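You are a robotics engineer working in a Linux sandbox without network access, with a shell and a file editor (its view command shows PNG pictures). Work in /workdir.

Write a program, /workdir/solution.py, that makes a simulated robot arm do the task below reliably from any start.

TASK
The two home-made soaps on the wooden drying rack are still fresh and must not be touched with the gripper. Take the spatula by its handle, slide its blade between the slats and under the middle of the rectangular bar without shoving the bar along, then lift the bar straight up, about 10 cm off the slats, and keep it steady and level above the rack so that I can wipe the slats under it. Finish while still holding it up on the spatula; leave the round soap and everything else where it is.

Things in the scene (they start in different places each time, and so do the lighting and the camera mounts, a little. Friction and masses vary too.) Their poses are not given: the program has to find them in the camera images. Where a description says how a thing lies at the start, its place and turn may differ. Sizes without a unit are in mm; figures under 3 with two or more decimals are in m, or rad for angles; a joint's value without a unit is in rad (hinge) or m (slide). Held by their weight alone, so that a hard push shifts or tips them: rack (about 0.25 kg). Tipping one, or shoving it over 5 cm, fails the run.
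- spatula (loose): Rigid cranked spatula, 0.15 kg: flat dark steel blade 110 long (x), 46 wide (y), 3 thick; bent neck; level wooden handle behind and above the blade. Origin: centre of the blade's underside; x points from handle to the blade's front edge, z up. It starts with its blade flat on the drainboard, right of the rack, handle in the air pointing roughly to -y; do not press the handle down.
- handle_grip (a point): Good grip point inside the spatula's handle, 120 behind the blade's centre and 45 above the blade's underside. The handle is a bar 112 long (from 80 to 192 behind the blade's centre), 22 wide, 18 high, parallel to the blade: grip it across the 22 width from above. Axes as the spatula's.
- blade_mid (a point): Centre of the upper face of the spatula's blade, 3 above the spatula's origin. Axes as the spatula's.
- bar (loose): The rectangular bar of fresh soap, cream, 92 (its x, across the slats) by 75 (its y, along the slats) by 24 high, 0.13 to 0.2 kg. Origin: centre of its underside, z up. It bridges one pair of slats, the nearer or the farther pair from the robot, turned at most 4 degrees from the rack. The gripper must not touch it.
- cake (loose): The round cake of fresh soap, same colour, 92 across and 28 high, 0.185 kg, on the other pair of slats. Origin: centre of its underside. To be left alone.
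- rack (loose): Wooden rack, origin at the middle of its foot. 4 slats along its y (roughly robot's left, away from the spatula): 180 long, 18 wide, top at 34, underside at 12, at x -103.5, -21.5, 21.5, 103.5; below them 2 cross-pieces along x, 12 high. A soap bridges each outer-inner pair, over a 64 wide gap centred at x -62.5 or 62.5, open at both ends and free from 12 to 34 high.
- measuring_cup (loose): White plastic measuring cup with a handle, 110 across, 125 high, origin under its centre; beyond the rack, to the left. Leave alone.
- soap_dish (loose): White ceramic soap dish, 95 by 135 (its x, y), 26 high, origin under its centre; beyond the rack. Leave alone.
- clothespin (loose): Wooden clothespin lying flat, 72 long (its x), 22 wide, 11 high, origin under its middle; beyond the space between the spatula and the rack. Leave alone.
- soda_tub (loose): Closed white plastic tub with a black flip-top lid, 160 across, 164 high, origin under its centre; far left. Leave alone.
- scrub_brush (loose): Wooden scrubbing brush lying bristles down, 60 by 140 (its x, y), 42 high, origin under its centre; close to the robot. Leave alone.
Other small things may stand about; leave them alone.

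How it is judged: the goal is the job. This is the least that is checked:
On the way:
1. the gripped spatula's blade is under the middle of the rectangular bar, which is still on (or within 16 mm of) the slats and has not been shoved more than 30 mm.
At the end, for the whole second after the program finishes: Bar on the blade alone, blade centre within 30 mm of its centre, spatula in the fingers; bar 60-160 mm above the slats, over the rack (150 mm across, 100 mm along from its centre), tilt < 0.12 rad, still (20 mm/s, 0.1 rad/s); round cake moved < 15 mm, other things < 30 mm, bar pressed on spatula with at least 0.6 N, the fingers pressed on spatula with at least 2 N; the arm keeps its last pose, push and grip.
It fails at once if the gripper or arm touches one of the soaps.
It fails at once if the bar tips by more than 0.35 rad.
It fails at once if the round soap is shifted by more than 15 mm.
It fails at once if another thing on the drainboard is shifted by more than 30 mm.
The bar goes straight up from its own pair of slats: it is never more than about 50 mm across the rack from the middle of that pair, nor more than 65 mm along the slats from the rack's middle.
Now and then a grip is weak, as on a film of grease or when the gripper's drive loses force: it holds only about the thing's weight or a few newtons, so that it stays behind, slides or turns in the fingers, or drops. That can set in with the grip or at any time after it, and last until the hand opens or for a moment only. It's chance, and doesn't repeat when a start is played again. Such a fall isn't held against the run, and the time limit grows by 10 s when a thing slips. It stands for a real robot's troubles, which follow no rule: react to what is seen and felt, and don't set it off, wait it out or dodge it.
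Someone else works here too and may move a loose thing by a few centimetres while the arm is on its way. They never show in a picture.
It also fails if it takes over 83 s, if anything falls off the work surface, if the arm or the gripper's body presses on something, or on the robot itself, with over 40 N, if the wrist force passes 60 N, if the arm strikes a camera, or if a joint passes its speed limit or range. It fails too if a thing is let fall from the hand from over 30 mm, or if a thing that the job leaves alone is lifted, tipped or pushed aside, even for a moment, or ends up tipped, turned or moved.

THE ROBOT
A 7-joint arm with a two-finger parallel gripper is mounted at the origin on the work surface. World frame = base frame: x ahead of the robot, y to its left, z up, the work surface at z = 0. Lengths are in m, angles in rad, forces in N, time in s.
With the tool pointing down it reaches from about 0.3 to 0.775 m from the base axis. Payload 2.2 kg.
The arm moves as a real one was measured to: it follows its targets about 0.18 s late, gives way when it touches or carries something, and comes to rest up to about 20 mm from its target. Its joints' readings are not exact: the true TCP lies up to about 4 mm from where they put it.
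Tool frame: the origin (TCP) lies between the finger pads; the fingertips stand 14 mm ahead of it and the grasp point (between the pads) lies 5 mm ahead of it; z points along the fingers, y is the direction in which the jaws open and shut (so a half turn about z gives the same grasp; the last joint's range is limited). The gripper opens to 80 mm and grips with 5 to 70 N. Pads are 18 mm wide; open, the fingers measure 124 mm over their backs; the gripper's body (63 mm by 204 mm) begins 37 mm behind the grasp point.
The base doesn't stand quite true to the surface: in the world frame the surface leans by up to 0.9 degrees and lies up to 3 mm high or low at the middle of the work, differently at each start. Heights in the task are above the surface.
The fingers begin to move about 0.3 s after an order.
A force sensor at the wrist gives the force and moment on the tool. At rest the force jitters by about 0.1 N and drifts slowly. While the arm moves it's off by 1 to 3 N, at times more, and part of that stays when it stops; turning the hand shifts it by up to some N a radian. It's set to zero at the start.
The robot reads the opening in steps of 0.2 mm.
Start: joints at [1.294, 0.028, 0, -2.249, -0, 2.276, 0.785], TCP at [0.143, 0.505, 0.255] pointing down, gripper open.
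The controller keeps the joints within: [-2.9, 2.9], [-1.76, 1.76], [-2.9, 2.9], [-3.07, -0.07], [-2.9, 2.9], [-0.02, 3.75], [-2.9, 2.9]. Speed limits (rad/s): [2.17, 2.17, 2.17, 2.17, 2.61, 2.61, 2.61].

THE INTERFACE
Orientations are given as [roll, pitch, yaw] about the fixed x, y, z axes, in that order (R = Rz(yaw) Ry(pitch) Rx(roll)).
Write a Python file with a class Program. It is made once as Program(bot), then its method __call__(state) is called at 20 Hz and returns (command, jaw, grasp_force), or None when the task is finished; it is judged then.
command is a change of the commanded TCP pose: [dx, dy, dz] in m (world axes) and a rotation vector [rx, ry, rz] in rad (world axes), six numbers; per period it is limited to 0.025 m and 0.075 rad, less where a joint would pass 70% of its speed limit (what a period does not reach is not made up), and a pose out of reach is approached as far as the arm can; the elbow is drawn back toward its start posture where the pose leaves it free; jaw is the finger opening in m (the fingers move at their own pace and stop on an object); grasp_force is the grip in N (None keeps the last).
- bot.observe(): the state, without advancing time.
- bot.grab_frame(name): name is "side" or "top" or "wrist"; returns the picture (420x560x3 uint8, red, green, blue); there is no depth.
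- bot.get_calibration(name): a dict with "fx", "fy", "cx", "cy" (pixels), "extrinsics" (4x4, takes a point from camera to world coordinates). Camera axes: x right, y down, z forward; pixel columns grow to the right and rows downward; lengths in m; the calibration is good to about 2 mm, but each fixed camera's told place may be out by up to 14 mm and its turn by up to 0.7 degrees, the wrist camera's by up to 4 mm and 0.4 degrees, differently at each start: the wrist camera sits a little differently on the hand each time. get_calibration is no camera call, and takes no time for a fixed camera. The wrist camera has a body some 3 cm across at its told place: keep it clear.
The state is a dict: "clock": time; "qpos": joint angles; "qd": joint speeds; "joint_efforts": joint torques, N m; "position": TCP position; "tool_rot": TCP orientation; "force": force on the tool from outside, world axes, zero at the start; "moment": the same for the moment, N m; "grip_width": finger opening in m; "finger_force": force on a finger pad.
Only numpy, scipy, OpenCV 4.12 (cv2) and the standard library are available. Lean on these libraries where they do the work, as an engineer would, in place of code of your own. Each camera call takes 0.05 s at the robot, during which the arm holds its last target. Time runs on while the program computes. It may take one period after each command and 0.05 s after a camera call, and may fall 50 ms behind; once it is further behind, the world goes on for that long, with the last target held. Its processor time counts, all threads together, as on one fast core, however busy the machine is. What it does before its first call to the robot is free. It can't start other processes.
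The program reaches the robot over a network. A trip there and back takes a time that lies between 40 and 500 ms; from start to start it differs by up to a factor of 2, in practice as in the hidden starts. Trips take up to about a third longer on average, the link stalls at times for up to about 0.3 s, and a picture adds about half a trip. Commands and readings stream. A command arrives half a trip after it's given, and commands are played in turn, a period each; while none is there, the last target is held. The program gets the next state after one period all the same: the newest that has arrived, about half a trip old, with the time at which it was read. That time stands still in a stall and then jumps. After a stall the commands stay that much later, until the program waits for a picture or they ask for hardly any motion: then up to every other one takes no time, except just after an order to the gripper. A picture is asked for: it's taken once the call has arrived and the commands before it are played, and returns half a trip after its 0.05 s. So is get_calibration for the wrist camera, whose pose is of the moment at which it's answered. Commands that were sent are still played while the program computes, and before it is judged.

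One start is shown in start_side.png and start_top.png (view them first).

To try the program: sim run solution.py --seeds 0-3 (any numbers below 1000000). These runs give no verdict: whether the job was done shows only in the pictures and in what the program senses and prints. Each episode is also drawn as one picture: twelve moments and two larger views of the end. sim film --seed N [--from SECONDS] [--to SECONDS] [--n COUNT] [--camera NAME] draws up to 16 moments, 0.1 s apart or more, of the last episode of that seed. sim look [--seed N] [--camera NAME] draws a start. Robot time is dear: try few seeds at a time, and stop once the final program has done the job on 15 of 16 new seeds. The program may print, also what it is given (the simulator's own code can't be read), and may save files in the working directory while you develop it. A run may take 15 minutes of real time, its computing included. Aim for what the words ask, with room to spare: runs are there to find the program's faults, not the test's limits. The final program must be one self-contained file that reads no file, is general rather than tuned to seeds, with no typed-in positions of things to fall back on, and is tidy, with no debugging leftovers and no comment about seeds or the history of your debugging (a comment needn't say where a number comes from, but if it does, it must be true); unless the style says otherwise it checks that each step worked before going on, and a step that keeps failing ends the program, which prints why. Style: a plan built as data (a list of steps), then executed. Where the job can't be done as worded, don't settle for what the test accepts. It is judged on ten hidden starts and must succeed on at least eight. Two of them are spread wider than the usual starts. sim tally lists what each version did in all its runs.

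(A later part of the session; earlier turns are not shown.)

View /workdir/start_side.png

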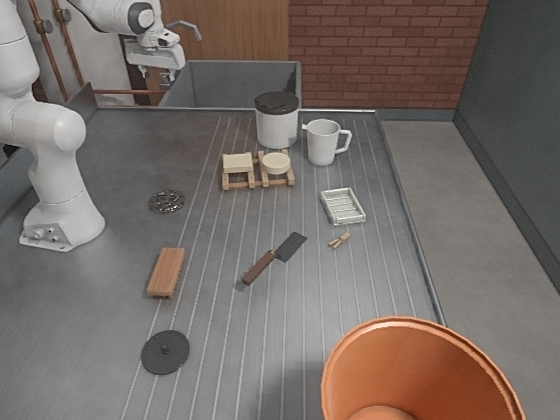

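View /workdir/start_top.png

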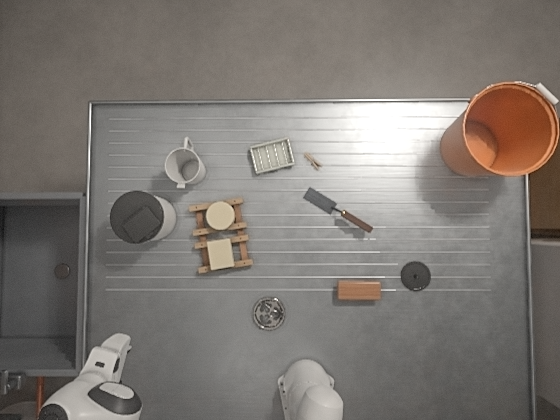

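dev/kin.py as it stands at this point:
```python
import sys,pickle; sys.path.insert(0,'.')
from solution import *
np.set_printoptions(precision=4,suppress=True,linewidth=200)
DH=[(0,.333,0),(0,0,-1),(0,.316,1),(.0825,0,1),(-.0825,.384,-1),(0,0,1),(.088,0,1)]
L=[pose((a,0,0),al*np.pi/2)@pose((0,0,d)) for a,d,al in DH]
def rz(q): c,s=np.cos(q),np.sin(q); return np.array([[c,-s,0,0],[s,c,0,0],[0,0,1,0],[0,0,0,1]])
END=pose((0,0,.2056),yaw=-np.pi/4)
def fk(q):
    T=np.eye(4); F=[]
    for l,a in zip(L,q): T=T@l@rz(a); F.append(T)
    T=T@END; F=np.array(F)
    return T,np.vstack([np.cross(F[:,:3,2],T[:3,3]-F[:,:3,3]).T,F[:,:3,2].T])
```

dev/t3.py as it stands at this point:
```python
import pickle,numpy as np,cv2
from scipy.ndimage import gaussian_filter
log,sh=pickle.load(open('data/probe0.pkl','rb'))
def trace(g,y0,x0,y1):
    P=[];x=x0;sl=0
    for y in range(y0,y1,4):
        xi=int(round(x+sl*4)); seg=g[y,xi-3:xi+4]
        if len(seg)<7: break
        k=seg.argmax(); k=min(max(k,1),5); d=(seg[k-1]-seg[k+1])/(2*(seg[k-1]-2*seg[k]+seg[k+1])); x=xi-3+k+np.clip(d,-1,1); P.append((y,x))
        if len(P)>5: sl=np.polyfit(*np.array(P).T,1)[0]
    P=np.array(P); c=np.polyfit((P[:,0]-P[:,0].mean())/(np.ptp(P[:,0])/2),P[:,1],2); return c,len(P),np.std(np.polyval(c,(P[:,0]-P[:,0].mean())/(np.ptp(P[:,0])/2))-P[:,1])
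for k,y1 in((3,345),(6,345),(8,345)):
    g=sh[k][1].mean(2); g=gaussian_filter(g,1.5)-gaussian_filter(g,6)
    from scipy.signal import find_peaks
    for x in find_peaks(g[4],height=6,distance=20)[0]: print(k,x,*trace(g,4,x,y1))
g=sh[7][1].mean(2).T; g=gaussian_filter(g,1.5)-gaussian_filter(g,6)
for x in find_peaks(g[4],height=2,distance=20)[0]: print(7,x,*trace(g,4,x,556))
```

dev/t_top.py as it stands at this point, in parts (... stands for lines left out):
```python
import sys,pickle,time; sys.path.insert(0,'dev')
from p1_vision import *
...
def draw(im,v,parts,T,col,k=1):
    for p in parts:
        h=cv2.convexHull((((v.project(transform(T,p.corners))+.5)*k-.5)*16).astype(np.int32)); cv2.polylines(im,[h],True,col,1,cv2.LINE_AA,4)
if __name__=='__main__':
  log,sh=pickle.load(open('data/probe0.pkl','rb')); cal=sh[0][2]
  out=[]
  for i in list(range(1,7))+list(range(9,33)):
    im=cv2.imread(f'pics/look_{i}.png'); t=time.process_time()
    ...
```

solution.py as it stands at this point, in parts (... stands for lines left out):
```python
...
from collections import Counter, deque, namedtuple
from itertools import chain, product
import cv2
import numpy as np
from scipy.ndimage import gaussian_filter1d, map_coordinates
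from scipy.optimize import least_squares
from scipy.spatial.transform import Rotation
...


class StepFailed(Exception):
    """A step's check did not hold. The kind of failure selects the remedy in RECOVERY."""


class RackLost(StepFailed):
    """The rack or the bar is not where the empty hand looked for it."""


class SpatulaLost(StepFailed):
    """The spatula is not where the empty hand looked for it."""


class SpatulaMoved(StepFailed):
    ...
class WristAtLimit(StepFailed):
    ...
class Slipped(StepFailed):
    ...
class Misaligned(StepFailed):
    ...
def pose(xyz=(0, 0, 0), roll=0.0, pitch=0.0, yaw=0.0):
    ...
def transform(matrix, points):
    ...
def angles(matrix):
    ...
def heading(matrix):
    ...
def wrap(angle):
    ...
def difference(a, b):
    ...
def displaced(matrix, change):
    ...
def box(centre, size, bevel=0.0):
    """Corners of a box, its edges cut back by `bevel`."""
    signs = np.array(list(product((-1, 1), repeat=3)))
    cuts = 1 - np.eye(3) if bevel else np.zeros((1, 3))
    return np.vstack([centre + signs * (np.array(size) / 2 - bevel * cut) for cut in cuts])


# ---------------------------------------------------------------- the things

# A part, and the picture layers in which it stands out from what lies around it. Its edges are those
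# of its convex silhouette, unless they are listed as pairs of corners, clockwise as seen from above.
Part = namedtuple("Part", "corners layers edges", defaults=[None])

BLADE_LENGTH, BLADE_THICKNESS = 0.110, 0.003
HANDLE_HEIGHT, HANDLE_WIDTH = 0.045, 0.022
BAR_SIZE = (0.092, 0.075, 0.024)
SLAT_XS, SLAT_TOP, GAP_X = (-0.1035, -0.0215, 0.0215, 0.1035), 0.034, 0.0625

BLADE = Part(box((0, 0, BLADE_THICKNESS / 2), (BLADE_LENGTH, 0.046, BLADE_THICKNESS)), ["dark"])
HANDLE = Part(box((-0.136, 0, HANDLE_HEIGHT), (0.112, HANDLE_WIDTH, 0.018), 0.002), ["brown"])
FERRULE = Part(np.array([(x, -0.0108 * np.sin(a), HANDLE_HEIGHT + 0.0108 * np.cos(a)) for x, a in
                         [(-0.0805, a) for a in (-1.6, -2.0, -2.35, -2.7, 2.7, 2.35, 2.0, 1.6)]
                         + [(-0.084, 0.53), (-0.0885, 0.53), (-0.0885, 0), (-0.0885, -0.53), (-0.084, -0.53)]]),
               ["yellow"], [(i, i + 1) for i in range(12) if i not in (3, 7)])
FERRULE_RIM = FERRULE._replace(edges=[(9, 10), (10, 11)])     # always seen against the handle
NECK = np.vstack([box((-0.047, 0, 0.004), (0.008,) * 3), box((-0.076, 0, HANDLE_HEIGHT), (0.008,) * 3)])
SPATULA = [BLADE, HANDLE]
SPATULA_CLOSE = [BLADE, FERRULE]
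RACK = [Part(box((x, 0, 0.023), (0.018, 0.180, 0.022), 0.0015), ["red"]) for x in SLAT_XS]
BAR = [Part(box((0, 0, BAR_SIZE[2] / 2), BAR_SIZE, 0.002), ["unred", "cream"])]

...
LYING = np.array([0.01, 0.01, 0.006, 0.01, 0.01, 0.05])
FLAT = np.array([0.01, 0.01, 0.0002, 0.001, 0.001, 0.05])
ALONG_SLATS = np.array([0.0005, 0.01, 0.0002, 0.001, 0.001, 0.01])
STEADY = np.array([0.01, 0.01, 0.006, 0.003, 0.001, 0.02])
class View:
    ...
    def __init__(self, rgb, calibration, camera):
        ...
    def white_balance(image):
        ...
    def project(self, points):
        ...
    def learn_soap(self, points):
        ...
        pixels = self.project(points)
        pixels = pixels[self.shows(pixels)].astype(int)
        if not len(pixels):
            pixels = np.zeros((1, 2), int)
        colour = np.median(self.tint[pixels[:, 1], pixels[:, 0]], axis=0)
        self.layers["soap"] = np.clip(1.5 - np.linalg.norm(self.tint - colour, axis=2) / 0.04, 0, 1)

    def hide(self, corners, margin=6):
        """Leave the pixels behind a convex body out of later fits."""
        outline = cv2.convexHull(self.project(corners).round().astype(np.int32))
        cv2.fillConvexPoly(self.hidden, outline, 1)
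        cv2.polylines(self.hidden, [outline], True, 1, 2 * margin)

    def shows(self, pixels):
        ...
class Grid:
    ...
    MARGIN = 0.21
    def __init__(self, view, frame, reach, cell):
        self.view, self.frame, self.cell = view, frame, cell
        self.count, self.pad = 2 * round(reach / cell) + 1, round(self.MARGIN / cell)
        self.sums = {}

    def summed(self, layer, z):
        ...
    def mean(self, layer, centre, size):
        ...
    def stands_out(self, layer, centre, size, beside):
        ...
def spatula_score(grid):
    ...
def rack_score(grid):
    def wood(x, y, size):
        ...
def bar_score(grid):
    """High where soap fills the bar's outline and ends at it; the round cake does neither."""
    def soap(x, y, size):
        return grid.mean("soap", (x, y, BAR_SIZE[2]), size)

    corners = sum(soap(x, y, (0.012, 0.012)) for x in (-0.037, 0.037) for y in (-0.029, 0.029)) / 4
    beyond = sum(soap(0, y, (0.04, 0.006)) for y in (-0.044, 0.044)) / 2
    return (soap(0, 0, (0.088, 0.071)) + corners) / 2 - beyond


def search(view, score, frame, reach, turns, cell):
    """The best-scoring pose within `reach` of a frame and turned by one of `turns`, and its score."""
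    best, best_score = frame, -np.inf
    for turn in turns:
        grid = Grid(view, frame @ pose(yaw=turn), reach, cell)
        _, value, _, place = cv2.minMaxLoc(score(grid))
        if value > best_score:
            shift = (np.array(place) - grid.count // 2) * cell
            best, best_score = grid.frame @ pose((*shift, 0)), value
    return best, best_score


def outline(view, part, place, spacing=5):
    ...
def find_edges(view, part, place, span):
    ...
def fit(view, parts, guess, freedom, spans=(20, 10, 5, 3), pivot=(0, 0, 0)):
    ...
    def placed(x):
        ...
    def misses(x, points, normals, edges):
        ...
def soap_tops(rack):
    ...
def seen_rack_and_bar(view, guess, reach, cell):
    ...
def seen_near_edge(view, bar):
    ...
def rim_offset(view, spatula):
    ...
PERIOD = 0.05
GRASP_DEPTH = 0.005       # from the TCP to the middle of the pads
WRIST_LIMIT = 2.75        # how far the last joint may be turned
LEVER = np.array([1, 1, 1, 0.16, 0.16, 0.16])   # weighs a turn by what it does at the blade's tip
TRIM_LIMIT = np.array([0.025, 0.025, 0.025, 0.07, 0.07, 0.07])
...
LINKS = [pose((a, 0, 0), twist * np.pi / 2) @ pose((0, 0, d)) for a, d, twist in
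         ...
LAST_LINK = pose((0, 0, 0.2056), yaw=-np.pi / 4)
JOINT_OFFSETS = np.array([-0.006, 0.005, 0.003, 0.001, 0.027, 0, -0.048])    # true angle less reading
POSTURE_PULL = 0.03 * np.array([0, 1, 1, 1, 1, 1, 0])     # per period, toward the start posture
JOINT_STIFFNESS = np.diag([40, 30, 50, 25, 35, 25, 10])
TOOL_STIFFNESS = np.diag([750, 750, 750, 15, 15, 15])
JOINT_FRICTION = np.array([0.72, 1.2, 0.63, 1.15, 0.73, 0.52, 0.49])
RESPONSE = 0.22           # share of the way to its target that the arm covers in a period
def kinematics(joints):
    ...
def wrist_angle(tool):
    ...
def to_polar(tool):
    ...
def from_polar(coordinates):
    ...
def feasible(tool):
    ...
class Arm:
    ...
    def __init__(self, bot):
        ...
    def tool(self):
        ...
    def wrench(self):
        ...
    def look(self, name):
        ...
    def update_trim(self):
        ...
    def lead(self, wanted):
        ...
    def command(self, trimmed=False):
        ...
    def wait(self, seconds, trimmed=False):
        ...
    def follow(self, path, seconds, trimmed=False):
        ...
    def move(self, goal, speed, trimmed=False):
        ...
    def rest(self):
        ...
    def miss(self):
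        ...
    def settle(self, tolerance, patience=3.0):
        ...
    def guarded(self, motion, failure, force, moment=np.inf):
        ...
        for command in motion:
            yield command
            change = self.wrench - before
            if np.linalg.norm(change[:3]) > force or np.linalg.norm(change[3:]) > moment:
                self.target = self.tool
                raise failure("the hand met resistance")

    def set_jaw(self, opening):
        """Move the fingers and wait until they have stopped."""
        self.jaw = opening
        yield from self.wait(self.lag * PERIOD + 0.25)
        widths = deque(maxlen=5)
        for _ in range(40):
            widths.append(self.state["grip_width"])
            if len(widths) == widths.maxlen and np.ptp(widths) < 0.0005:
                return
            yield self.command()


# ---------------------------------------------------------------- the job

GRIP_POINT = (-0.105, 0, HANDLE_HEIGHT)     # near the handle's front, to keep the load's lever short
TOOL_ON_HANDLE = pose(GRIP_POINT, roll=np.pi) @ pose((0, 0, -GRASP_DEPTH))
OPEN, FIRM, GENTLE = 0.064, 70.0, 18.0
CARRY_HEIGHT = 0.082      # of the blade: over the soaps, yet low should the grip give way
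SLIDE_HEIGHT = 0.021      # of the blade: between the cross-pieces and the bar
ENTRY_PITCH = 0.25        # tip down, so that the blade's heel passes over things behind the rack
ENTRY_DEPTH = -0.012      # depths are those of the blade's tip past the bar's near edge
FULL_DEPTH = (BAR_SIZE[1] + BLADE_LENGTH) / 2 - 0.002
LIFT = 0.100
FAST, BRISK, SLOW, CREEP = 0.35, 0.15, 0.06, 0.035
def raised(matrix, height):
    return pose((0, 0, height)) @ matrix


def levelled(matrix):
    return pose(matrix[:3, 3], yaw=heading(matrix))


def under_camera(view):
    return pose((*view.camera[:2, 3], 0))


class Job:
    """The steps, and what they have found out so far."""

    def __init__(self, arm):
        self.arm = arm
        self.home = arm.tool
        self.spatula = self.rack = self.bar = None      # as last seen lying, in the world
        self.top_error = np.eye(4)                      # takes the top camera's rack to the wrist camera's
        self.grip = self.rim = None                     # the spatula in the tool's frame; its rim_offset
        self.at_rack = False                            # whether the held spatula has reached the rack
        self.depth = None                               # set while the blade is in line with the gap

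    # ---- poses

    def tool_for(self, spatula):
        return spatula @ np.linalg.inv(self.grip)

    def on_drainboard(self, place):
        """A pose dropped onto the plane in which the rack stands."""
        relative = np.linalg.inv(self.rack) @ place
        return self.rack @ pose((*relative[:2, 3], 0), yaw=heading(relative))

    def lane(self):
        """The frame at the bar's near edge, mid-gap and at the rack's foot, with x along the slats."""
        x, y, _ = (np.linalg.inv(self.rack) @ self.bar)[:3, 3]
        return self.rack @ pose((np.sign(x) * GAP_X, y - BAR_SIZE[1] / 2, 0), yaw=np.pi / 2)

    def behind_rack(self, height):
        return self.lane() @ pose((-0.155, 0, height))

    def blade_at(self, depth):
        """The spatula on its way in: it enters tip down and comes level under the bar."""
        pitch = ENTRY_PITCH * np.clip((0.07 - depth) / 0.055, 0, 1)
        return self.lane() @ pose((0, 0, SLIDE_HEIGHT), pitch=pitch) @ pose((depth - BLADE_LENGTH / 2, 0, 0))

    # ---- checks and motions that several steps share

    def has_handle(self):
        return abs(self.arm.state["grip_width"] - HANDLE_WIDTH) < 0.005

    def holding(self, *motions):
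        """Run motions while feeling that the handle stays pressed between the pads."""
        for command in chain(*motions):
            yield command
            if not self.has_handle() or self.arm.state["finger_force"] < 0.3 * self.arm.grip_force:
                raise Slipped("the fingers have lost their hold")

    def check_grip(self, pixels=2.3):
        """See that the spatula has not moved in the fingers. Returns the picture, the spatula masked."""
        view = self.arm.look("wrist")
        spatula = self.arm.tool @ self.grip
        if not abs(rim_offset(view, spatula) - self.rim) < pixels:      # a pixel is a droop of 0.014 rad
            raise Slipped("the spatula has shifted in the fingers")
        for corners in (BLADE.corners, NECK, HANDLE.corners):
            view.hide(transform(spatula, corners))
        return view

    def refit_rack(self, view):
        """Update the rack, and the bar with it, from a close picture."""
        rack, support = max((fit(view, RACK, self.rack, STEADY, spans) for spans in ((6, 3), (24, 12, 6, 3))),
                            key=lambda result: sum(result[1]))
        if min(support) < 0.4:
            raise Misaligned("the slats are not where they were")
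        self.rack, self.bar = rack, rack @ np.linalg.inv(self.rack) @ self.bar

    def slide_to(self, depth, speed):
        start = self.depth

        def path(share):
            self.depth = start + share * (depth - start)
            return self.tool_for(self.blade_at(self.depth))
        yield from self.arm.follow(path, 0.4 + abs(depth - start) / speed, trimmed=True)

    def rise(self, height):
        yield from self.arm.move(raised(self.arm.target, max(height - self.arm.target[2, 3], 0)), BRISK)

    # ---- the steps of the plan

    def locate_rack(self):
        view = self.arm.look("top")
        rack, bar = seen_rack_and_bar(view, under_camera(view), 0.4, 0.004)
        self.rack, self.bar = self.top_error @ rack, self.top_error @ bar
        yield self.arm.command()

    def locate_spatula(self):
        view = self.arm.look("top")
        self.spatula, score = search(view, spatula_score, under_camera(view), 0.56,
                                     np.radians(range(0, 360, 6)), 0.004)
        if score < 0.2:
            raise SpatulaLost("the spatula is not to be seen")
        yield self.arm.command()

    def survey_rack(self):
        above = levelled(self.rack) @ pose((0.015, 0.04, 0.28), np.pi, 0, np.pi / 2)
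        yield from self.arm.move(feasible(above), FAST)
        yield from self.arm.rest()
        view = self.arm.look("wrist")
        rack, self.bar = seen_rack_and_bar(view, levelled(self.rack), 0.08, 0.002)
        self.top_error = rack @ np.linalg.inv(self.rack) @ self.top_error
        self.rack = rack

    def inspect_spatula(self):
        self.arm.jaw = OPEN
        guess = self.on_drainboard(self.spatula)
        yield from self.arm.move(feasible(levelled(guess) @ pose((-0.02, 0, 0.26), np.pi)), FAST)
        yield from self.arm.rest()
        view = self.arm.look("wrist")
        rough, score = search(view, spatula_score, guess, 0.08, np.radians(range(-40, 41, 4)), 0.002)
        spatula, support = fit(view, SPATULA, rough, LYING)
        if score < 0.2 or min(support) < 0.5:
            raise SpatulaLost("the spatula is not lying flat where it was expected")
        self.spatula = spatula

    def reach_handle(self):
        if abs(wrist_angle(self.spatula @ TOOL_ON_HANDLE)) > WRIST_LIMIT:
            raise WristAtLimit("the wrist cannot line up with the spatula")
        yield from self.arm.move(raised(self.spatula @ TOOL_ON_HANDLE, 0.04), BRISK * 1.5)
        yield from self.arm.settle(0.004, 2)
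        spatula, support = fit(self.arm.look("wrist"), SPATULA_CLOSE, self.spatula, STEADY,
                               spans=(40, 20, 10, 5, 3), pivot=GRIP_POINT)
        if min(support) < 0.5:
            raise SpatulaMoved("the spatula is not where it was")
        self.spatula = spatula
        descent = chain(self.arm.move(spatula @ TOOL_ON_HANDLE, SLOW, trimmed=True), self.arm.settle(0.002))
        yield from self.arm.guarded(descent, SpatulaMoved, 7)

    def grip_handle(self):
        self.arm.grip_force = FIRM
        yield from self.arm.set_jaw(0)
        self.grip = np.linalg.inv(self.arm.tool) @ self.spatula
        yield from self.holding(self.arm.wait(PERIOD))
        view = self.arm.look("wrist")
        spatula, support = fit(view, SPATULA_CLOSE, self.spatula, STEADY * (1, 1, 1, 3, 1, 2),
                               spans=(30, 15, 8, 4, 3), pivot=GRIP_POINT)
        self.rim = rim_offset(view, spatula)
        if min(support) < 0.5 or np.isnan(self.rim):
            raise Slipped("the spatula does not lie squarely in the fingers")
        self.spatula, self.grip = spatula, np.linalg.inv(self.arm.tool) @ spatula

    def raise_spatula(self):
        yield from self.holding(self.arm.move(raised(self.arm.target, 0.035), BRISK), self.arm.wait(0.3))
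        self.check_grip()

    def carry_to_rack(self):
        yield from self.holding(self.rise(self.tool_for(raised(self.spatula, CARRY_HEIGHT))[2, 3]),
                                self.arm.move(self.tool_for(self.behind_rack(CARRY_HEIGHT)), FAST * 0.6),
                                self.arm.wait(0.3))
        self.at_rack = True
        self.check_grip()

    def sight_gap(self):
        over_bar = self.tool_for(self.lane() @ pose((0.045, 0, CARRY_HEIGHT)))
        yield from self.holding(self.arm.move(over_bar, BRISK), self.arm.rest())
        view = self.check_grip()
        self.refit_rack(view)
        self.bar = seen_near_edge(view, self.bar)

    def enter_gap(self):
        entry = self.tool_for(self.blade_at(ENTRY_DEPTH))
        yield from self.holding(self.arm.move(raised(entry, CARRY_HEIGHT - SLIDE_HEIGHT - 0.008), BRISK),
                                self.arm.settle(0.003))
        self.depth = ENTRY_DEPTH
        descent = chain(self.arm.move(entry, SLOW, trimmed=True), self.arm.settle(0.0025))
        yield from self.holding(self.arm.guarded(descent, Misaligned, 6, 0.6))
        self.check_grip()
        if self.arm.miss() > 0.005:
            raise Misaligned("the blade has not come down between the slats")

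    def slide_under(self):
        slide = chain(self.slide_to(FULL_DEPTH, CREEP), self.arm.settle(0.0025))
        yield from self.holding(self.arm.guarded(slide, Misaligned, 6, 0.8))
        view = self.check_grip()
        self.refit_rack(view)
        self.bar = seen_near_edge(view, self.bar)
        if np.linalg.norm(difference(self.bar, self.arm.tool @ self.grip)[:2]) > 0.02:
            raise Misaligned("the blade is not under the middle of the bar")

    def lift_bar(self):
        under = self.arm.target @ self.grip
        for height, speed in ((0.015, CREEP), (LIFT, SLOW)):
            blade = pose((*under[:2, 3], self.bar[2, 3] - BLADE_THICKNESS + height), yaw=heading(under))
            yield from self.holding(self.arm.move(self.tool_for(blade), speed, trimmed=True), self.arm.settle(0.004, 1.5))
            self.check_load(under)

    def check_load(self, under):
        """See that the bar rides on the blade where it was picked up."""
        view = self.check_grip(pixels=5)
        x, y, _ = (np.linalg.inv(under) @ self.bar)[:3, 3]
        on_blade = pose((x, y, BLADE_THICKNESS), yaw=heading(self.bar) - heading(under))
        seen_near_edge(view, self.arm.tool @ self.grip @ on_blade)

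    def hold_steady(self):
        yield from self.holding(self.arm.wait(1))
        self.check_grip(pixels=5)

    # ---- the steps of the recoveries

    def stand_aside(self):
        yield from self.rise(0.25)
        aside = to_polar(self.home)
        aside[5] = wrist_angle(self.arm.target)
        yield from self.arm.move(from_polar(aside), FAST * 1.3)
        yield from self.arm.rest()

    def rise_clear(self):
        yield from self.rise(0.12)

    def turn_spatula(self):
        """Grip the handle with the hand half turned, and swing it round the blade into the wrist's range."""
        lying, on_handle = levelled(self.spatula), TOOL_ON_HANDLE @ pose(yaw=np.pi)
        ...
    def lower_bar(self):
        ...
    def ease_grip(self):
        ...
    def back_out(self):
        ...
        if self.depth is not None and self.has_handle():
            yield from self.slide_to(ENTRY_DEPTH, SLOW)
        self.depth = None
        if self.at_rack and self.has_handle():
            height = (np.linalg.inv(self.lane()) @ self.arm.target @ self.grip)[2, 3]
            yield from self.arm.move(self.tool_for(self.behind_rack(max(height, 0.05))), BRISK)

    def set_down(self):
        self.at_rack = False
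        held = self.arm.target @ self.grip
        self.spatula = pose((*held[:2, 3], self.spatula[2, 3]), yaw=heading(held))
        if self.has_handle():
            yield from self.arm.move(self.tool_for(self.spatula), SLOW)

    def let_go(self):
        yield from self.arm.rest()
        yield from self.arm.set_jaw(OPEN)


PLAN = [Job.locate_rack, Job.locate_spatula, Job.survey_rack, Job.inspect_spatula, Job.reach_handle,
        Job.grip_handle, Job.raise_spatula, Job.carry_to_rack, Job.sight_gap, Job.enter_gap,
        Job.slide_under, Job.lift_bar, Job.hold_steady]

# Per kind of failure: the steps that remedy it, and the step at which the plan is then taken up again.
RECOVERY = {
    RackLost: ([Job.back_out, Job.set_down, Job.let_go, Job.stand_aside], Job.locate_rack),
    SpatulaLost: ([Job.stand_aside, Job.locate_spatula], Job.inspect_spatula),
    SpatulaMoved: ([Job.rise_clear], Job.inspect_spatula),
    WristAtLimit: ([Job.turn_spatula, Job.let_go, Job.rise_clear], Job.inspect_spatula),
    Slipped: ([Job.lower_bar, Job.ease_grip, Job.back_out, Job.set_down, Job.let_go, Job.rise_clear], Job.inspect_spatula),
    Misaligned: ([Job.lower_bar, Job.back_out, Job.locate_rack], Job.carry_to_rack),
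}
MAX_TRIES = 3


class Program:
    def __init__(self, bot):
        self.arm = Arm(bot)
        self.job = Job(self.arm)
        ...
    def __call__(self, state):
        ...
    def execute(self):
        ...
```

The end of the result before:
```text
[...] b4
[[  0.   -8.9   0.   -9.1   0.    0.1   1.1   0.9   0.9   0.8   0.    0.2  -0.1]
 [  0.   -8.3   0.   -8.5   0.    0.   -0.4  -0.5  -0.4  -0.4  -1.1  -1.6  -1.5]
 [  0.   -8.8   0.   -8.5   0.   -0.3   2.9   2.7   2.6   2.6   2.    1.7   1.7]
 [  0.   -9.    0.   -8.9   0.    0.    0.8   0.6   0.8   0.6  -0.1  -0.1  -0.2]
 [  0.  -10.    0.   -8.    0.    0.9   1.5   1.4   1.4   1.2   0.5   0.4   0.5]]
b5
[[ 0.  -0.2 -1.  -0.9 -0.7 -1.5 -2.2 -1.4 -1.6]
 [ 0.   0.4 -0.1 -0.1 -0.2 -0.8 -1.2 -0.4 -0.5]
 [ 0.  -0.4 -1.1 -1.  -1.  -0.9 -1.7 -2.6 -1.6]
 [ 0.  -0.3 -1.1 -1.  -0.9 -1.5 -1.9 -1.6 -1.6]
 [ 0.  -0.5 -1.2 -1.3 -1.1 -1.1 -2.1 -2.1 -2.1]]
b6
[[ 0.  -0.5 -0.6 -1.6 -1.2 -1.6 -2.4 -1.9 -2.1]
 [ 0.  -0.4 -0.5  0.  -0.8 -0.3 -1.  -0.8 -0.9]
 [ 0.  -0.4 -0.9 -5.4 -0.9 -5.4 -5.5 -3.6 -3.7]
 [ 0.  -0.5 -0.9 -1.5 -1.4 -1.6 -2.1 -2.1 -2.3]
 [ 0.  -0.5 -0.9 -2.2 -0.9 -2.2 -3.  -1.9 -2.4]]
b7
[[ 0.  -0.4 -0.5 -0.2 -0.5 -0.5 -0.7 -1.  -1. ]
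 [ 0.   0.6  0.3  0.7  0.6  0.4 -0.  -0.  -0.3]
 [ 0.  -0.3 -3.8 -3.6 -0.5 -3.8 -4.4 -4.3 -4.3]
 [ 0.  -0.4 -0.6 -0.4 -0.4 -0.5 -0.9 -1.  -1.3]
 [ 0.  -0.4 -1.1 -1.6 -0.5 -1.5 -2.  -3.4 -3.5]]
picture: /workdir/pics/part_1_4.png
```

```bash
cd /workdir; python3 - <<'E'
import pickle,glob
for fn in sorted(glob.glob('keep/*.pkl')):
    R=pickle.load(open(fn,'rb')); o=[];p=None
    for l in R['log']:
        f=round(l[0]['finger_force']/3)
        if f!=p: o.append((round(float(l[0]['clock']),1),round(float(l[0]['finger_force'])))); p=f
    print(fn,o)
E
python3 - <<'E'
exec(open('dev/ed.py').read())
rep("FERRULE._replace(edges=[(9, 10), (10, 11)])     #",'Part(FERRULE.corners, ["cream"], [(9, 10), (10, 11)])     #')
rep("< 0.3 * self.arm.grip_force","< 0.8 * self.arm.grip_force")
rep('''    """The rack or the bar is not where the empty hand looked for it."""
''','''    """The rack or the bar is not where the wrist camera looked for it."""


class RackMoved(StepFailed):
    """The top camera cannot confirm that the rack and the bar are where they were."""
''')
cut("    def set_jaw","\n\n# -----",'''    def set_jaw(self, opening):
        """Move the fingers and wait until they have got there or press on something."""
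        self.jaw = opening
        for _ in range(round(3 / PERIOD)):
            yield self.command()
            pressing = opening < self.state["grip_width"] and self.state["finger_force"] > 0.9 * self.grip_force
            if pressing or abs(self.state["grip_width"] - opening) < 0.003:
                return
''')
rep('''    return (soap(0, 0, (0.088, 0.071)) + corners) / 2 - beyond
''','''    off_the_slats = np.abs(np.abs(grid.offsets) - GAP_X) > 0.018
    return (soap(0, 0, (0.088, 0.071)) + corners) / 2 - beyond - off_the_slats


def free_place_score(grid):
    """High where the spatula can lie with nothing under or next to it, the nearer the better."""
    clutter = grid.mean("clutter", (0, 0, 0), (0.16, 0.09)) + grid.mean("clutter", (-0.13, 0, 0), (0.13, 0.09))
    return -clutter - 0.3 * np.hypot(grid.offsets, grid.offsets[:, None])
''')
rep('''        self.sums = {}
''','''        self.offsets = (np.arange(self.count) - self.count // 2) * cell
        self.sums = {}
''')
rep('''            shift = (np.array(place) - grid.count // 2) * cell
            best, best_score = grid.frame @ pose((*shift, 0)), value''','''            best, best_score = grid.frame @ pose((*grid.offsets[list(place)], 0)), value''')
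rep('''    def hide(self''','''    def mark_clutter(self):
        """Add a layer for whatever is not bare drainboard, whose ribs run across the top picture."""
        edges = np.abs(cv2.Sobel(cv2.GaussianBlur(self.layers["shade"], (0, 0), 1), cv2.CV_32F, 1, 0)) > 0.25
        marked = (edges | (self.layers["warm"] > 0.7)).astype(np.uint8)
        closed = cv2.morphologyEx(marked, cv2.MORPH_CLOSE, np.ones((15, 15), np.uint8))
        self.layers["clutter"] = (closed * (1 - self.hidden)).astype(np.float32)

    def hide(self''')
cut("class Job:","    # ---- poses",'''class Job:
    """The steps, and what they have found out so far."""

    def __init__(self, arm):
        self.arm = arm
        self.home = arm.tool
        self.spatula = self.rack = self.bar = None      # as last seen lying, in the world
        self.overview = None                            # a top picture with the arm out of the way
        self.top_rack = self.top_bar = None             # where the top camera last saw them
        self.grip = self.rim = None                     # the spatula in the tool's frame; its rim_offset
        self.at_rack = False                            # whether the held spatula has reached the rack
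        self.depth = None                               # set while the blade is in line with the gap

''')
cut("    def locate_rack","    def inspect_spatula",'''    def take_overview(self):
        view = self.overview = self.arm.look("top")
        below = pose((*view.camera[:2, 3], 0))
        self.top_rack, self.top_bar = seen_rack_and_bar(view, below, 0.4, 0.004)
        self.spatula, score = search(view, spatula_score, below, 0.56, np.radians(range(0, 360, 6)), 0.004)
        if score < 0.2:
            raise SpatulaLost("the spatula is not to be seen")
        for part in SPATULA:
            view.hide(transform(self.spatula, part.corners))
        view.mark_clutter()
        yield self.arm.command()

    def survey_rack(self):
        yield from self.arm.move(feasible(self.top_rack @ pose((0.015, 0.04, 0.28), np.pi, 0, np.pi / 2)), FAST)
        yield from self.arm.rest()
        self.rack, self.bar = seen_rack_and_bar(self.arm.look("wrist"), levelled(self.top_rack), 0.08, 0.002)

''')
cut("def under_camera","class Job")
rep('''    def sight_gap(self):
        over_bar = self.tool_for(self.lane() @ pose((0.045, 0, CARRY_HEIGHT)))
        yield from self.holding(self.arm.move(over_bar, BRISK), self.arm.rest())
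        view = self.check_grip()
        self.refit_rack(view)
        self.bar = seen_near_edge(view, self.bar)
''','''    def confirm_rack(self):
        """See from above that the rack and the bar have stayed put since they were surveyed."""
        try:
            rack, bar = seen_rack_and_bar(self.arm.look("top"), self.top_rack, 0.06, 0.004)
        except RackLost as failure:
            raise RackMoved(str(failure)) from None
        rack_move, bar_move = rack @ np.linalg.inv(self.top_rack), bar @ np.linalg.inv(self.top_bar)
        shift = np.linalg.norm(difference(bar, self.top_bar)[:2])
        if shift > 0.005 or abs(heading(rack_move)) > 0.03:
            self.rack, self.bar = rack_move @ self.rack, bar_move @ self.bar
            self.top_rack, self.top_bar = rack, bar
            raise RackMoved("the rack or the bar has been moved")
        yield self.arm.command()
''')
cut("    def lift_bar","    # ---- the steps of the recoveries",'''    def lift_bar(self):
        under = self.arm.target @ self.grip
        x, y, _ = (np.linalg.inv(under) @ self.bar)[:3, 3]
        self.load = pose((x, y, BLADE_THICKNESS), yaw=heading(self.bar) - heading(under))
        for height, speed in ((0.008, CREEP), (LIFT, SLOW)):
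            blade = pose((*under[:2, 3], self.bar[2, 3] - BLADE_THICKNESS + height), yaw=heading(under))
            yield from self.holding(self.arm.move(self.tool_for(blade), speed, trimmed=True))

    def hold_steady(self):
        """Come to rest, and see that the bar rides on the blade where it was picked up."""
        yield from self.holding(self.arm.settle(0.006, 1.5), self.arm.rest())
        seen_near_edge(self.check_grip(pixels=5), self.arm.tool @ self.grip @ self.load)
        yield from self.holding(self.arm.wait(0.2))

''')
rep("        self.at_rack = False                            #","        self.load = None                                # the bar in the spatula's frame\n        self.at_rack = False                            #")
rep('''    def rise_clear(self):''','''    def sight_gap(self):
        """Hold the blade over the bar, where the wrist camera sees the slats on both sides of it."""
        over_bar = self.tool_for(self.lane() @ pose((0.045, 0, CARRY_HEIGHT)))
        yield from self.holding(self.rise(over_bar[2, 3]), self.arm.move(over_bar, BRISK), self.arm.rest())
        try:
            self.refit_rack_and_bar(self.check_grip())
        except Misaligned as failure:
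            raise RackLost(str(failure)) from None

    def rise_clear(self):''')
rep('''    def refit_rack(self, view):
        """Update the rack, and the bar with it, from a close picture."""
''','''    def refit_rack_and_bar(self, view):
''')
rep("self.rack, self.bar = rack, rack @ np.linalg.inv(self.rack) @ self.bar","self.rack, self.bar = rack, seen_near_edge(view, rack @ np.linalg.inv(self.rack) @ self.bar)")
rep('''        view = self.check_grip()
        self.refit_rack(view)
        self.bar = seen_near_edge(view, self.bar)
''','''        self.refit_rack_and_bar(self.check_grip())
''')
rep('''        yield from self.arm.move(raised(self.arm.target, max(height - self.arm.target[2, 3], 0)), BRISK)''','''        if height > self.arm.target[2, 3] + 0.005:
            yield from self.arm.move(raised(self.arm.target, height - self.arm.target[2, 3]), BRISK)''')
rep('''        return abs(self.arm.state["grip_width"] - HANDLE_WIDTH) < 0.005''','''        return self.grip is not None and abs(self.arm.state["grip_width"] - HANDLE_WIDTH) < 0.005''')
cut("    def set_down","PLAN = [",'''    def set_down(self):
        """Lay the spatula on the nearest free piece of drainboard."""
        self.at_rack = False
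        if self.grip is None:
            return
        held = self.arm.target @ self.grip
        self.spatula = self.on_drainboard(held)
        if self.has_handle():
            top_to_world = self.rack @ np.linalg.inv(self.top_rack)
            place, _ = search(self.overview, free_place_score, np.linalg.inv(top_to_world) @ self.spatula,
                              0.16, [0], 0.004)
            self.spatula = self.on_drainboard(top_to_world @ place)
            yield from self.arm.move(self.tool_for(raised(self.spatula, held[2, 3] - self.spatula[2, 3])), BRISK)
            yield from self.arm.move(self.tool_for(self.spatula), SLOW)

    def let_go(self):
        self.grip = None
        yield from self.arm.rest()
        yield from self.arm.set_jaw(OPEN)


''')
cut("PLAN = [","MAX_TRIES",'''PLAN = [Job.take_overview, Job.survey_rack, Job.inspect_spatula, Job.reach_handle, Job.grip_handle,
        Job.raise_spatula, Job.carry_to_rack, Job.confirm_rack, Job.enter_gap, Job.slide_under,
        Job.lift_bar, Job.hold_steady]

# Per kind of failure: the steps that remedy it, and the step at which the plan is then taken up again.
RECOVERY = {
    SpatulaLost: ([Job.stand_aside], Job.take_overview),
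    SpatulaMoved: ([Job.rise_clear], Job.inspect_spatula),
    WristAtLimit: ([Job.turn_spatula, Job.let_go, Job.rise_clear], Job.inspect_spatula),
    Slipped: ([Job.lower_bar, Job.ease_grip, Job.back_out, Job.set_down, Job.let_go, Job.rise_clear],
              Job.inspect_spatula),
    RackMoved: ([Job.sight_gap], Job.enter_gap),
    Misaligned: ([Job.lower_bar, Job.back_out, Job.sight_gap], Job.enter_gap),
    RackLost: ([Job.back_out, Job.set_down, Job.let_go, Job.stand_aside], Job.take_overview),
}
''')
rep("MAX_TRIES = 3","MAX_TRIES = 4")
rep("        yield from self.holding(self.arm.wait(PERIOD))\n","        yield from self.holding(self.arm.wait(0.2))\n")
save()
E
cat > dev/t_top2.py <<'E'
from kin import *
log,sh=pickle.load(open('data/probe0.pkl','rb')); cal=sh[0][2]; out=[]
for i in list(range(1,7))+list(range(9,33)):
    im=cv2.imread(f'pics/look_{i}.png'); v=View(im[...,::-1],cal,cal['extrinsics']); below=pose((*v.camera[:2,3],0))
    R,B=seen_rack_and_bar(v,below,.4,.004); S,s=search(v,spatula_score,below,.56,np.radians(range(0,360,6)),.004)
    for p in SPATULA: v.hide(transform(S,p.corners))
    v.mark_clutter(); x,y,_=(np.linalg.inv(R)@B)[:3,3]; st=R@pose((np.sign(x)*GAP_X,y-.0375,0),yaw=np.pi/2)@pose((-.155,0,0))
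    P,_=search(v,free_place_score,st,.16,[0],.004); P0,_=search(v,free_place_score,S,.16,[0],.004)
    print(i,round(s,2),round(x*1e3),round(y*1e3),round(heading(B)-heading(R),2),(np.linalg.inv(st)@P)[:2,3],(np.linalg.inv(S)@P0)[:2,3])
    im[v.layers['clutter']>0]//=np.array([2,2,1],np.uint8)
    for parts,T,col in((SPATULA,P,(0,255,0)),(BAR,B,(255,0,0))):
        for p in parts: cv2.polylines(im,[cv2.convexHull((v.project(transform(T,p.corners))*16).astype(np.int32))],True,col,1,cv2.LINE_AA,4)
    out.append(im[110:330,170:490])
cv2.imwrite('m.png',np.vstack([np.hstack(out[i:i+5]) for i in range(0,30,5)]))
E
python3 dev/t_top2.py
```

View /workdir/m.png

```text
keep/a1.pkl [(0.1, 0), (15.5, 10), (15.6, 69)]
keep/a2.pkl [(0.2, 0), (19.9, 70)]
keep/a3.pkl [(0.1, 0), (17.6, 70), (45.9, 18), (52.7, 0), (63.1, 70)]
keep/b4.pkl [(0.1, 0), (16.5, 25), (16.6, 70), (16.7, 56), (16.8, 34), (18.0, 70), (18.8, 18), (20.4, 0), (29.8, 70), (30.0, 31), (30.0, 27), (31.2, 70), (32.0, 18), (33.6, 0), (43.8, 70)]
keep/b5.pkl [(0.1, 0), (17.8, 70)]
keep/b6.pkl [(0.1, 0), (16.0, 18), (16.6, 0), (24.7, 70)]
keep/b7.pkl [(0.1, 0), (15.5, 70)]
1 0.92 67 12 0.0 [-0.02 -0.  ] [ 0.    -0.016]
2 0.84 69 -16 -0.0 [0.    0.004] [-0.004 -0.008]
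3 0.89 55 11 -0.05 [-0.02   0.008] [0. 0.]
4 0.82 63 -12 -0.0 [0. 0.] [-0.  0.]
5 0.82 64 1 -0.05 [ 0. -0.] [-0.    -0.004]
6 0.9 -65 -4 -0.05 [-0.004  0.   ] [0. 0.]
9 0.61 -67 2 -0.05 [0. 0.] [-0.012 -0.016]
10 0.85 64 -3 0.05 [-0.     0.072] [-0.008 -0.008]
11 0.97 -65 1 -0.04 [-0. -0.] [0.    0.012]
12 0.93 -69 14 0.05 [-0.02  0.  ] [-0.     0.008]
13 0.8 69 15 0.0 [-0.016  0.   ] [0. 0.]
14 0.85 -67 10 -0.05 [ 0.004 -0.056] [ 0.04  -0.016]
15 0.79 67 12 -0.05 [-0.    0.02] [0. 0.]
16 0.83 65 12 -0.05 [-0.02 -0.02] [-0.  0.]
17 0.78 61 -14 0.05 [-0.    0.04] [ 0.    -0.032]
18 0.78 -61 -20 0.01 [0. 0.] [ 0.004 -0.02 ]
19 0.91 65 13 0.05 [-0.     0.012] [0. 0.]
20 0.79 -58 -3 0.0 [-0.  0.] [0. 0.]
21 0.73 -68 -1 0.05 [0. 0.] [ 0.056 -0.024]
22 0.79 -55 7 0.04 [ 0.004 -0.072] [0.    0.028]
23 0.48 -62 -15 0.05 [-0.    -0.032] [ 0.004 -0.028]
24 0.81 -56 14 -0.04 [-0.004 -0.08 ] [ 0.    -0.016]
25 0.86 -70 14 0.05 [-0.012  0.   ] [ 0.    -0.012]
26 0.79 58 0 -0.05 [0. 0.] [ 0.    -0.032]
27 0.9 59 8 -0.05 [-0.016  0.   ] [-0.     0.008]
28 0.68 64 -9 0.05 [ 0.016 -0.088] [ 0.06  -0.024]
29 0.75 -69 7 -0.04 [ 0. -0.] [0.    0.016]
30 0.83 -69 4 -0.09 [-0.024 -0.   ] [ 0.    -0.016]
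31 0.84 62 10 0.05 [ 0.012 -0.008] [-0.     0.016]
32 0.88 54 -17 -0.06 [0. 0.] [-0.     0.012]
```

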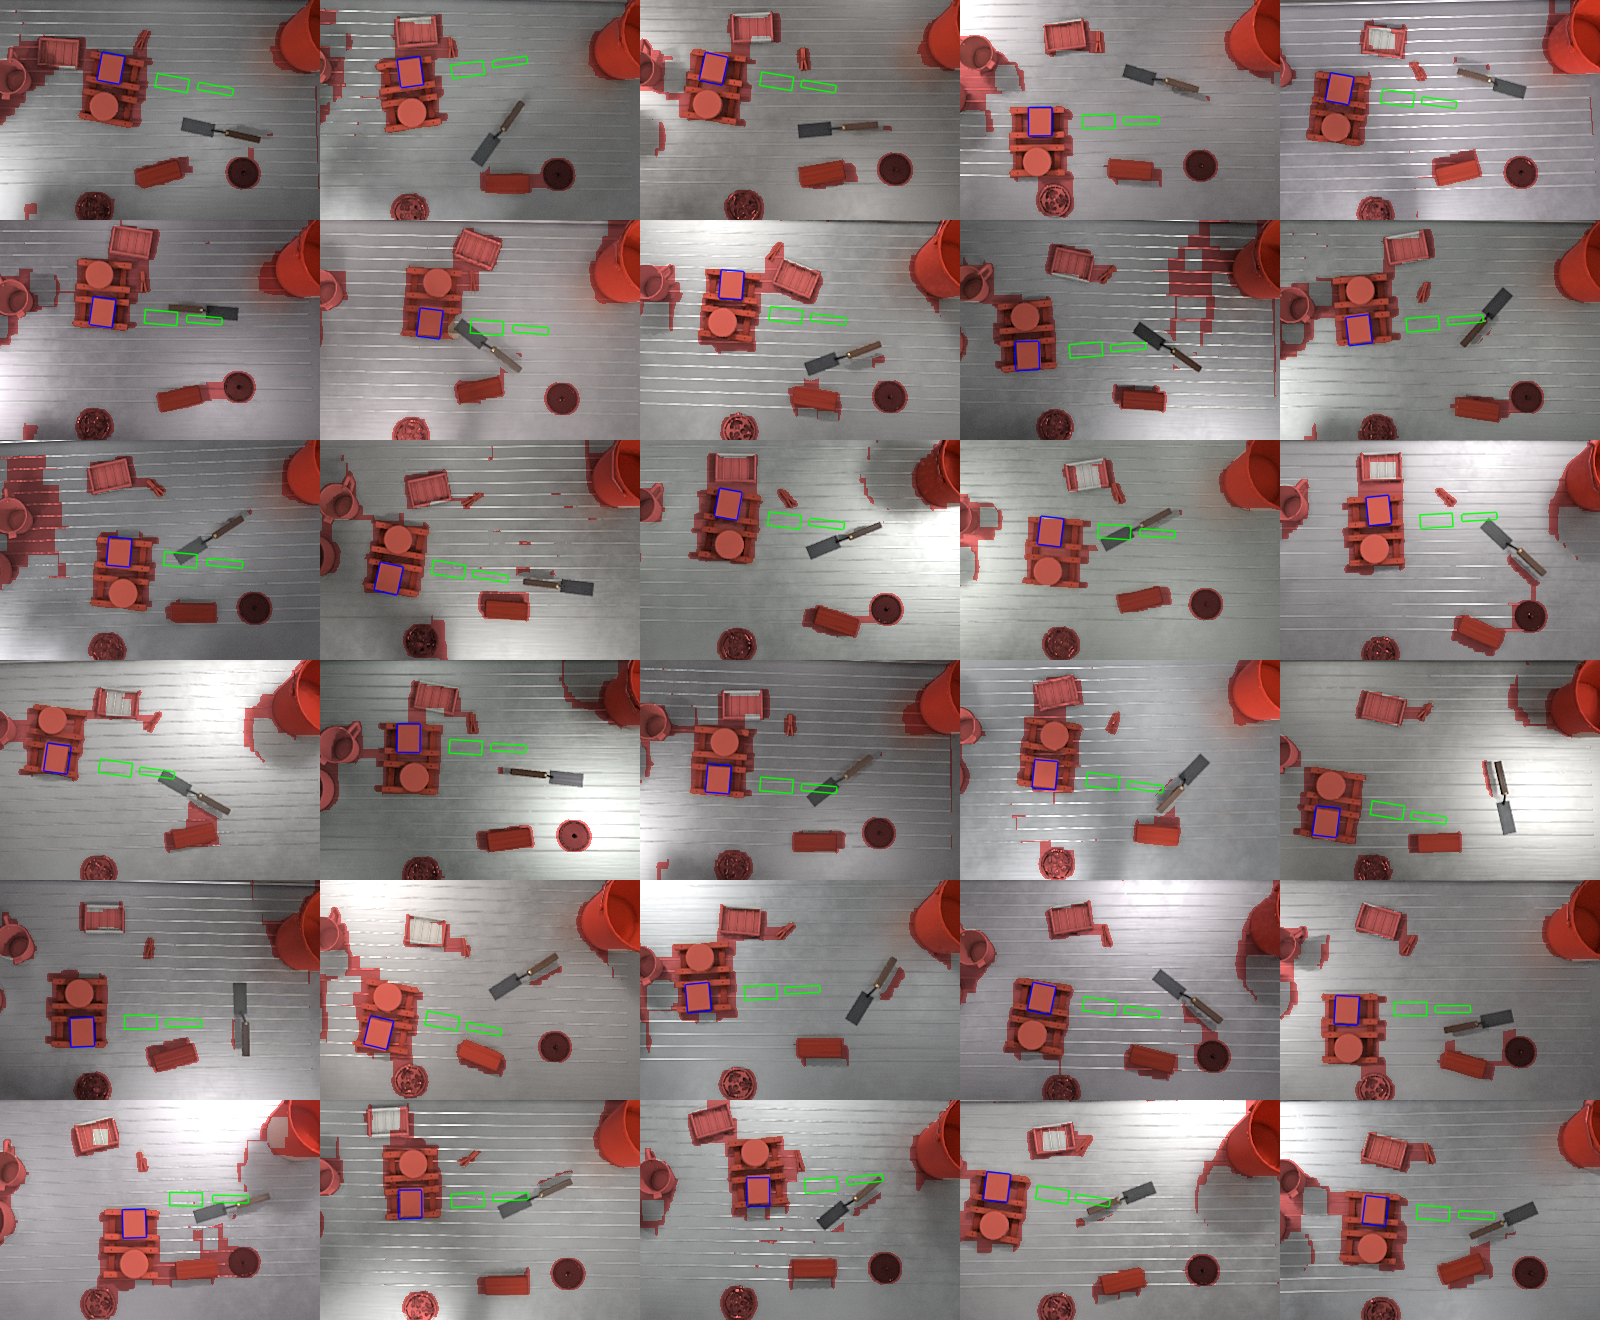

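```bash
cd /workdir; python3 - <<'E'
exec(open('dev/ed.py').read())
cut("        if self.has_handle():\n            top_to_world","    def let_go",'''        height = held[2, 3] - self.spatula[2, 3]
        if self.has_handle() and height > 0.045:        # any lower, it is still over its old place
            top_to_world = self.rack @ np.linalg.inv(self.top_rack)
            place, _ = search(self.overview, free_place_score, np.linalg.inv(top_to_world) @ self.spatula,
                              0.16, [0], 0.004)
            self.spatula = self.on_drainboard(top_to_world @ place)
            yield from self.arm.move(self.tool_for(raised(self.spatula, height)), BRISK)
        if self.has_handle():
            yield from self.arm.move(self.tool_for(self.spatula), SLOW)

''')
save()
E
cat > dev/weak.py <<'E'
_S={'t':None,'done':False}
def _wrap(f):
    def g(job):
        if _S['t'] is None: _S['t']=job.arm.state['clock']+DELAY
        yield from f(job)
    g.__name__=f.__name__; return g
_i=[p.__name__ for p in PLAN].index(STEP); _old=PLAN[_i]; PLAN[_i]=_wrap(_old)
for _k,(_a,_b) in RECOVERY.items():
    if _b is _old: RECOVERY[_k]=(_a,PLAN[_i])
def tamper(s,st,r):
    if _S['t'] is not None and not _S['done'] and st['clock']>_S['t']:
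        if r[1]>.03 or st['clock']>_S['t']+DUR: _S['done']=True
        else: return r[0],JAW if JAW else r[1],5.0
    return r
E
cat > dev/weak.sh <<'E'
#!/bin/bash
# seed step delay duration jaw
cd /workdir; (cat solution.py dev/hooks.py; echo "STEP='$2';DELAY=$3;DUR=$4;JAW=${5:-0}"; cat dev/weak.py) > dev/w_$1.py; sim run dev/w_$1.py --seeds $1 > dev/w_$1.log 2>&1
E
chmod +x dev/weak.sh; rm dev/verbose
dev/weak.sh 19 carry_to_rack 1.5 99 & dev/weak.sh 21 slide_under 2 99 & dev/weak.sh 20 enter_gap 1.0 0.8 & dev/weak.sh 11 lift_bar 1.3 99 & wait; cat dev/w_{19,21,20,11}.log
```

```text
seed 19: ran (74.15 s, 1.45 s of it while the program computed)
  peaks (forces smoothed over 0.04 s; joint_speed as a share of its limit): {'wrist_N': 3.55, 'joint_speed': 0.46}
  printed:
    lag 11 mount [ 0.072 -0.015 -0.078]
    data/run_1192.pkl
      0.2 s  take_overview
      1.2 s  survey_rack
      3.7 s  inspect_spatula
      8.4 s  reach_handle
      8.4 s  reach_handle failed: the wrist cannot line up with the spatula
      8.4 s  turn_spatula
     18.8 s  let_go
     20.4 s  rise_clear
     21.3 s  inspect_spatula
     27.2 s  reach_handle
     32.5 s  grip_handle
     34.0 s  raise_spatula
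     35.3 s  carry_to_rack
     37.0 s  carry_to_rack failed: the fingers have lost their hold
     37.0 s  lower_bar
     37.0 s  ease_grip
     37.1 s  back_out
     37.1 s  set_down
     39.7 s  let_go
     41.2 s  rise_clear
     42.1 s  inspect_spatula
     43.8 s  reach_handle
     49.1 s  grip_handle
     50.6 s  raise_spatula
     52.1 s  carry_to_rack
     55.1 s  confirm_rack
     55.5 s  enter_gap
     61.5 s  slide_under
     66.9 s  lift_bar
     69.9 s  hold_steady
    Done: the bar is held up on the spatula.
seed 19 drawn, picture: /workdir/pics/film_16_19.png
1 run
seed 21: ran (48.02 s, 1.18 s of it while the program computed)
  peaks (forces smoothed over 0.04 s; joint_speed as a share of its limit): {'wrist_N': 1.76, 'joint_speed': 0.44}
  printed:
    lag 6 mount [ 0.072 -0.015 -0.078]
    data/run_29384.pkl
      0.1 s  take_overview
      1.0 s  survey_rack
      3.4 s  inspect_spatula
      8.1 s  reach_handle
     13.4 s  grip_handle
     14.7 s  grip_handle failed: the fingers have lost their hold
     14.7 s  lower_bar
     14.7 s  ease_grip
     14.8 s  back_out
     14.8 s  set_down
     14.8 s  let_go
     16.3 s  rise_clear
     17.4 s  inspect_spatula
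     19.3 s  reach_handle
     24.5 s  grip_handle
     25.7 s  grip_handle failed: the fingers have lost their hold
     25.7 s  lower_bar
     25.7 s  ease_grip
     25.8 s  back_out
     25.8 s  set_down
     25.8 s  let_go
     27.3 s  rise_clear
     28.3 s  inspect_spatula
     30.2 s  reach_handle
     34.1 s  grip_handle
     35.3 s  grip_handle failed: the fingers have lost their hold
     35.3 s  lower_bar
     35.3 s  ease_grip
     35.4 s  back_out
     35.4 s  set_down
     35.9 s  let_go
     37.2 s  rise_clear
     38.0 s  inspect_spatula
     39.9 s  reach_handle
     45.2 s  grip_handle
     46.5 s  grip_handle failed: the fingers have lost their hold
    Giving up after 4 tries at grip_handle: the fingers have lost their hold
seed 21 drawn, picture: /workdir/pics/film_17_21.png
1 run
seed 20: ran (63.77 s, 1.4 s of it while the program computed)
  peaks (forces smoothed over 0.04 s; joint_speed as a share of its limit): {'wrist_N': 3.34, 'joint_speed': 0.39}; upsets: ['spatula was moved 26 mm at 7.5 s']
  printed:
    lag 8 mount [ 0.072 -0.015 -0.078]
    data/run_2718.pkl
      0.1 s  take_overview
      1.1 s  survey_rack
      5.3 s  inspect_spatula
     10.0 s  reach_handle
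     16.4 s  grip_handle
     18.1 s  raise_spatula
     19.4 s  carry_to_rack
     23.0 s  confirm_rack
     23.4 s  confirm_rack failed: the rack or the bar has been moved
     23.4 s  sight_gap
     27.7 s  enter_gap
     29.0 s  enter_gap failed: the fingers have lost their hold
     29.0 s  lower_bar
     29.0 s  ease_grip
     29.0 s  back_out
     30.1 s  set_down
     32.6 s  let_go
     34.3 s  rise_clear
     35.2 s  inspect_spatula
     37.3 s  reach_handle
     42.5 s  grip_handle
     44.1 s  raise_spatula
     45.5 s  carry_to_rack
     47.5 s  confirm_rack
     47.9 s  enter_gap
     53.7 s  slide_under
     57.9 s  lift_bar
     60.8 s  hold_steady
    Done: the bar is held up on the spatula.
seed 20 drawn, picture: /workdir/pics/film_15_20.png
1 run
seed 11: ran (78.4 s, 1.22 s of it while the program computed)
  peaks (forces smoothed over 0.04 s; joint_speed as a share of its limit): {'wrist_N': 3.13, 'joint_speed': 0.41}
  printed:
    lag 8 mount [ 0.072 -0.015 -0.078]
    data/run_55924.pkl
      0.1 s  take_overview
      1.0 s  survey_rack
      3.7 s  inspect_spatula
     10.3 s  reach_handle
     17.0 s  grip_handle
     19.0 s  raise_spatula
     20.5 s  carry_to_rack
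     26.1 s  confirm_rack
     26.6 s  enter_gap
     34.0 s  slide_under
     38.5 s  lift_bar
     40.1 s  lift_bar failed: the fingers have lost their hold
     40.1 s  lower_bar
     41.8 s  ease_grip
     41.8 s  back_out
     45.0 s  set_down
     47.1 s  let_go
     48.8 s  rise_clear
     49.6 s  inspect_spatula
     51.8 s  reach_handle
     56.1 s  grip_handle
     57.9 s  raise_spatula
     59.4 s  carry_to_rack
     61.6 s  confirm_rack
     62.2 s  enter_gap
     68.0 s  slide_under
     72.2 s  lift_bar
     75.1 s  hold_steady
    Done: the bar is held up on the spatula.
seed 11 drawn, picture: /workdir/pics/film_14_11.png
1 run
```

```bash
cd /workdir; python3 - <<'E'
import pickle,glob
R=pickle.load(open('data/run_29384.pkl','rb'))
for l in R['log']:
    st=l[0]
    if 14.1<st['clock']<15.8 or 25.1<st['clock']<26.2 or 45.9<st['clock']: print(round(st['clock'],2),round(st['grip_width']*1e3,1),round(st['finger_force'],1),end=' | ')
import sys;sys.path.insert(0,'.')
from solution import *
R=pickle.load(open('data/run_2718.pkl','rb'));print()
for f,n,g,T,s,_ in R['fits']:
    if R['frames'][f][0]=='top': print(f,n,T[:2,3],heading(T),s)
E
sim film --seed 11 --from 39 --to 49 --n 12 --camera wrist; sim film --seed 20 --from 28 --to 35 --n 8 --camera side; sim film --seed 19 --from 36 --to 42 --n 8 --camera side
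```

```text
14.14 52.4 0.0 | 14.18 49.0 0.0 | 14.24 42.4 0.0 | 14.28 38.4 0.0 | 14.35 31.8 0.0 | 14.4 26.8 0.0 | 14.45 21.8 0.0 | 14.5 16.6 0.0 | 14.53 14.1 0.0 | 14.57 9.1 0.0 | 14.62 4.3 0.0 | 14.7 0.9 0.0 | 14.73 0.5 0.0 | 14.79 0.5 0.0 | 14.83 0.5 0.0 | 14.88 0.5 0.0 | 14.94 0.5 0.0 | 14.97 0.5 0.0 | 15.02 0.5 0.0 | 15.06 0.5 0.0 | 15.14 0.5 0.0 | 15.18 0.5 0.0 | 15.25 0.5 0.0 | 15.28 0.5 0.0 | 15.34 0.5 0.0 | 15.39 0.5 0.0 | 15.44 0.5 0.0 | 15.49 0.5 0.0 | 15.53 0.5 0.0 | 15.58 0.5 0.0 | 15.63 0.7 0.0 | 15.7 4.5 0.0 | 15.75 8.9 0.0 | 15.78 12.0 0.0 | 25.13 56.3 0.0 | 25.18 51.5 0.0 | 25.23 47.4 0.0 | 25.28 41.8 0.0 | 25.32 37.5 0.0 | 25.37 33.4 0.0 | 25.39 30.9 0.0 | 25.43 26.8 0.0 | 25.5 20.0 0.0 | 25.57 12.5 0.0 | 25.62 8.4 0.0 | 25.68 2.5 0.1 | 25.73 1.1 0.1 | 25.77 0.5 0.0 | 25.82 0.5 0.0 | 25.88 0.5 0.0 | 25.93 0.5 0.0 | 25.98 0.5 0.0 | 26.02 0.5 0.0 | 26.05 0.5 0.0 | 26.1 0.5 0.0 | 26.17 0.5 0.0 | 45.95 46.5 0.0 | 46.0 41.8 0.0 | 46.02 40.0 0.0 | 46.07 35.0 0.0 | 46.11 30.9 0.0 | 46.18 23.4 0.0 | 46.24 17.5 0.0 | 46.29 12.5 0.0 | 46.33 9.1 0.0 | 46.38 4.3 0.0 | 46.44 1.1 0.1 | 46.49 0.5 0.0 | 
0 rack [0.47441718 0.16644742] 0.008903859191153397 [np.float64(0.7375), np.float64(0.0)]
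0 bar [0.41026046 0.14980857] 0.05763186443765278 [np.float64(0.5), np.float64(1.0)]
7 rack [0.47490524 0.16645429] 0.014822346204139561 [np.float64(0.7125), np.float64(0.0)]
7 bar [0.41967639 0.1516601 ] 0.06445963730625025 [np.float64(0.5), np.float64(1.0)]
14 rack [0.47521472 0.16645967] 0.017399332846828847 [np.float64(0.7), np.float64(0.0)]
14 bar [0.41995697 0.15088834] 0.06699551439917267 [np.float64(0.5), np.float64(1.0)]
picture: /workdir/pics/part_2_11.png
picture: /workdir/pics/part_3_20.png
picture: /workdir/pics/part_4_19.png
```

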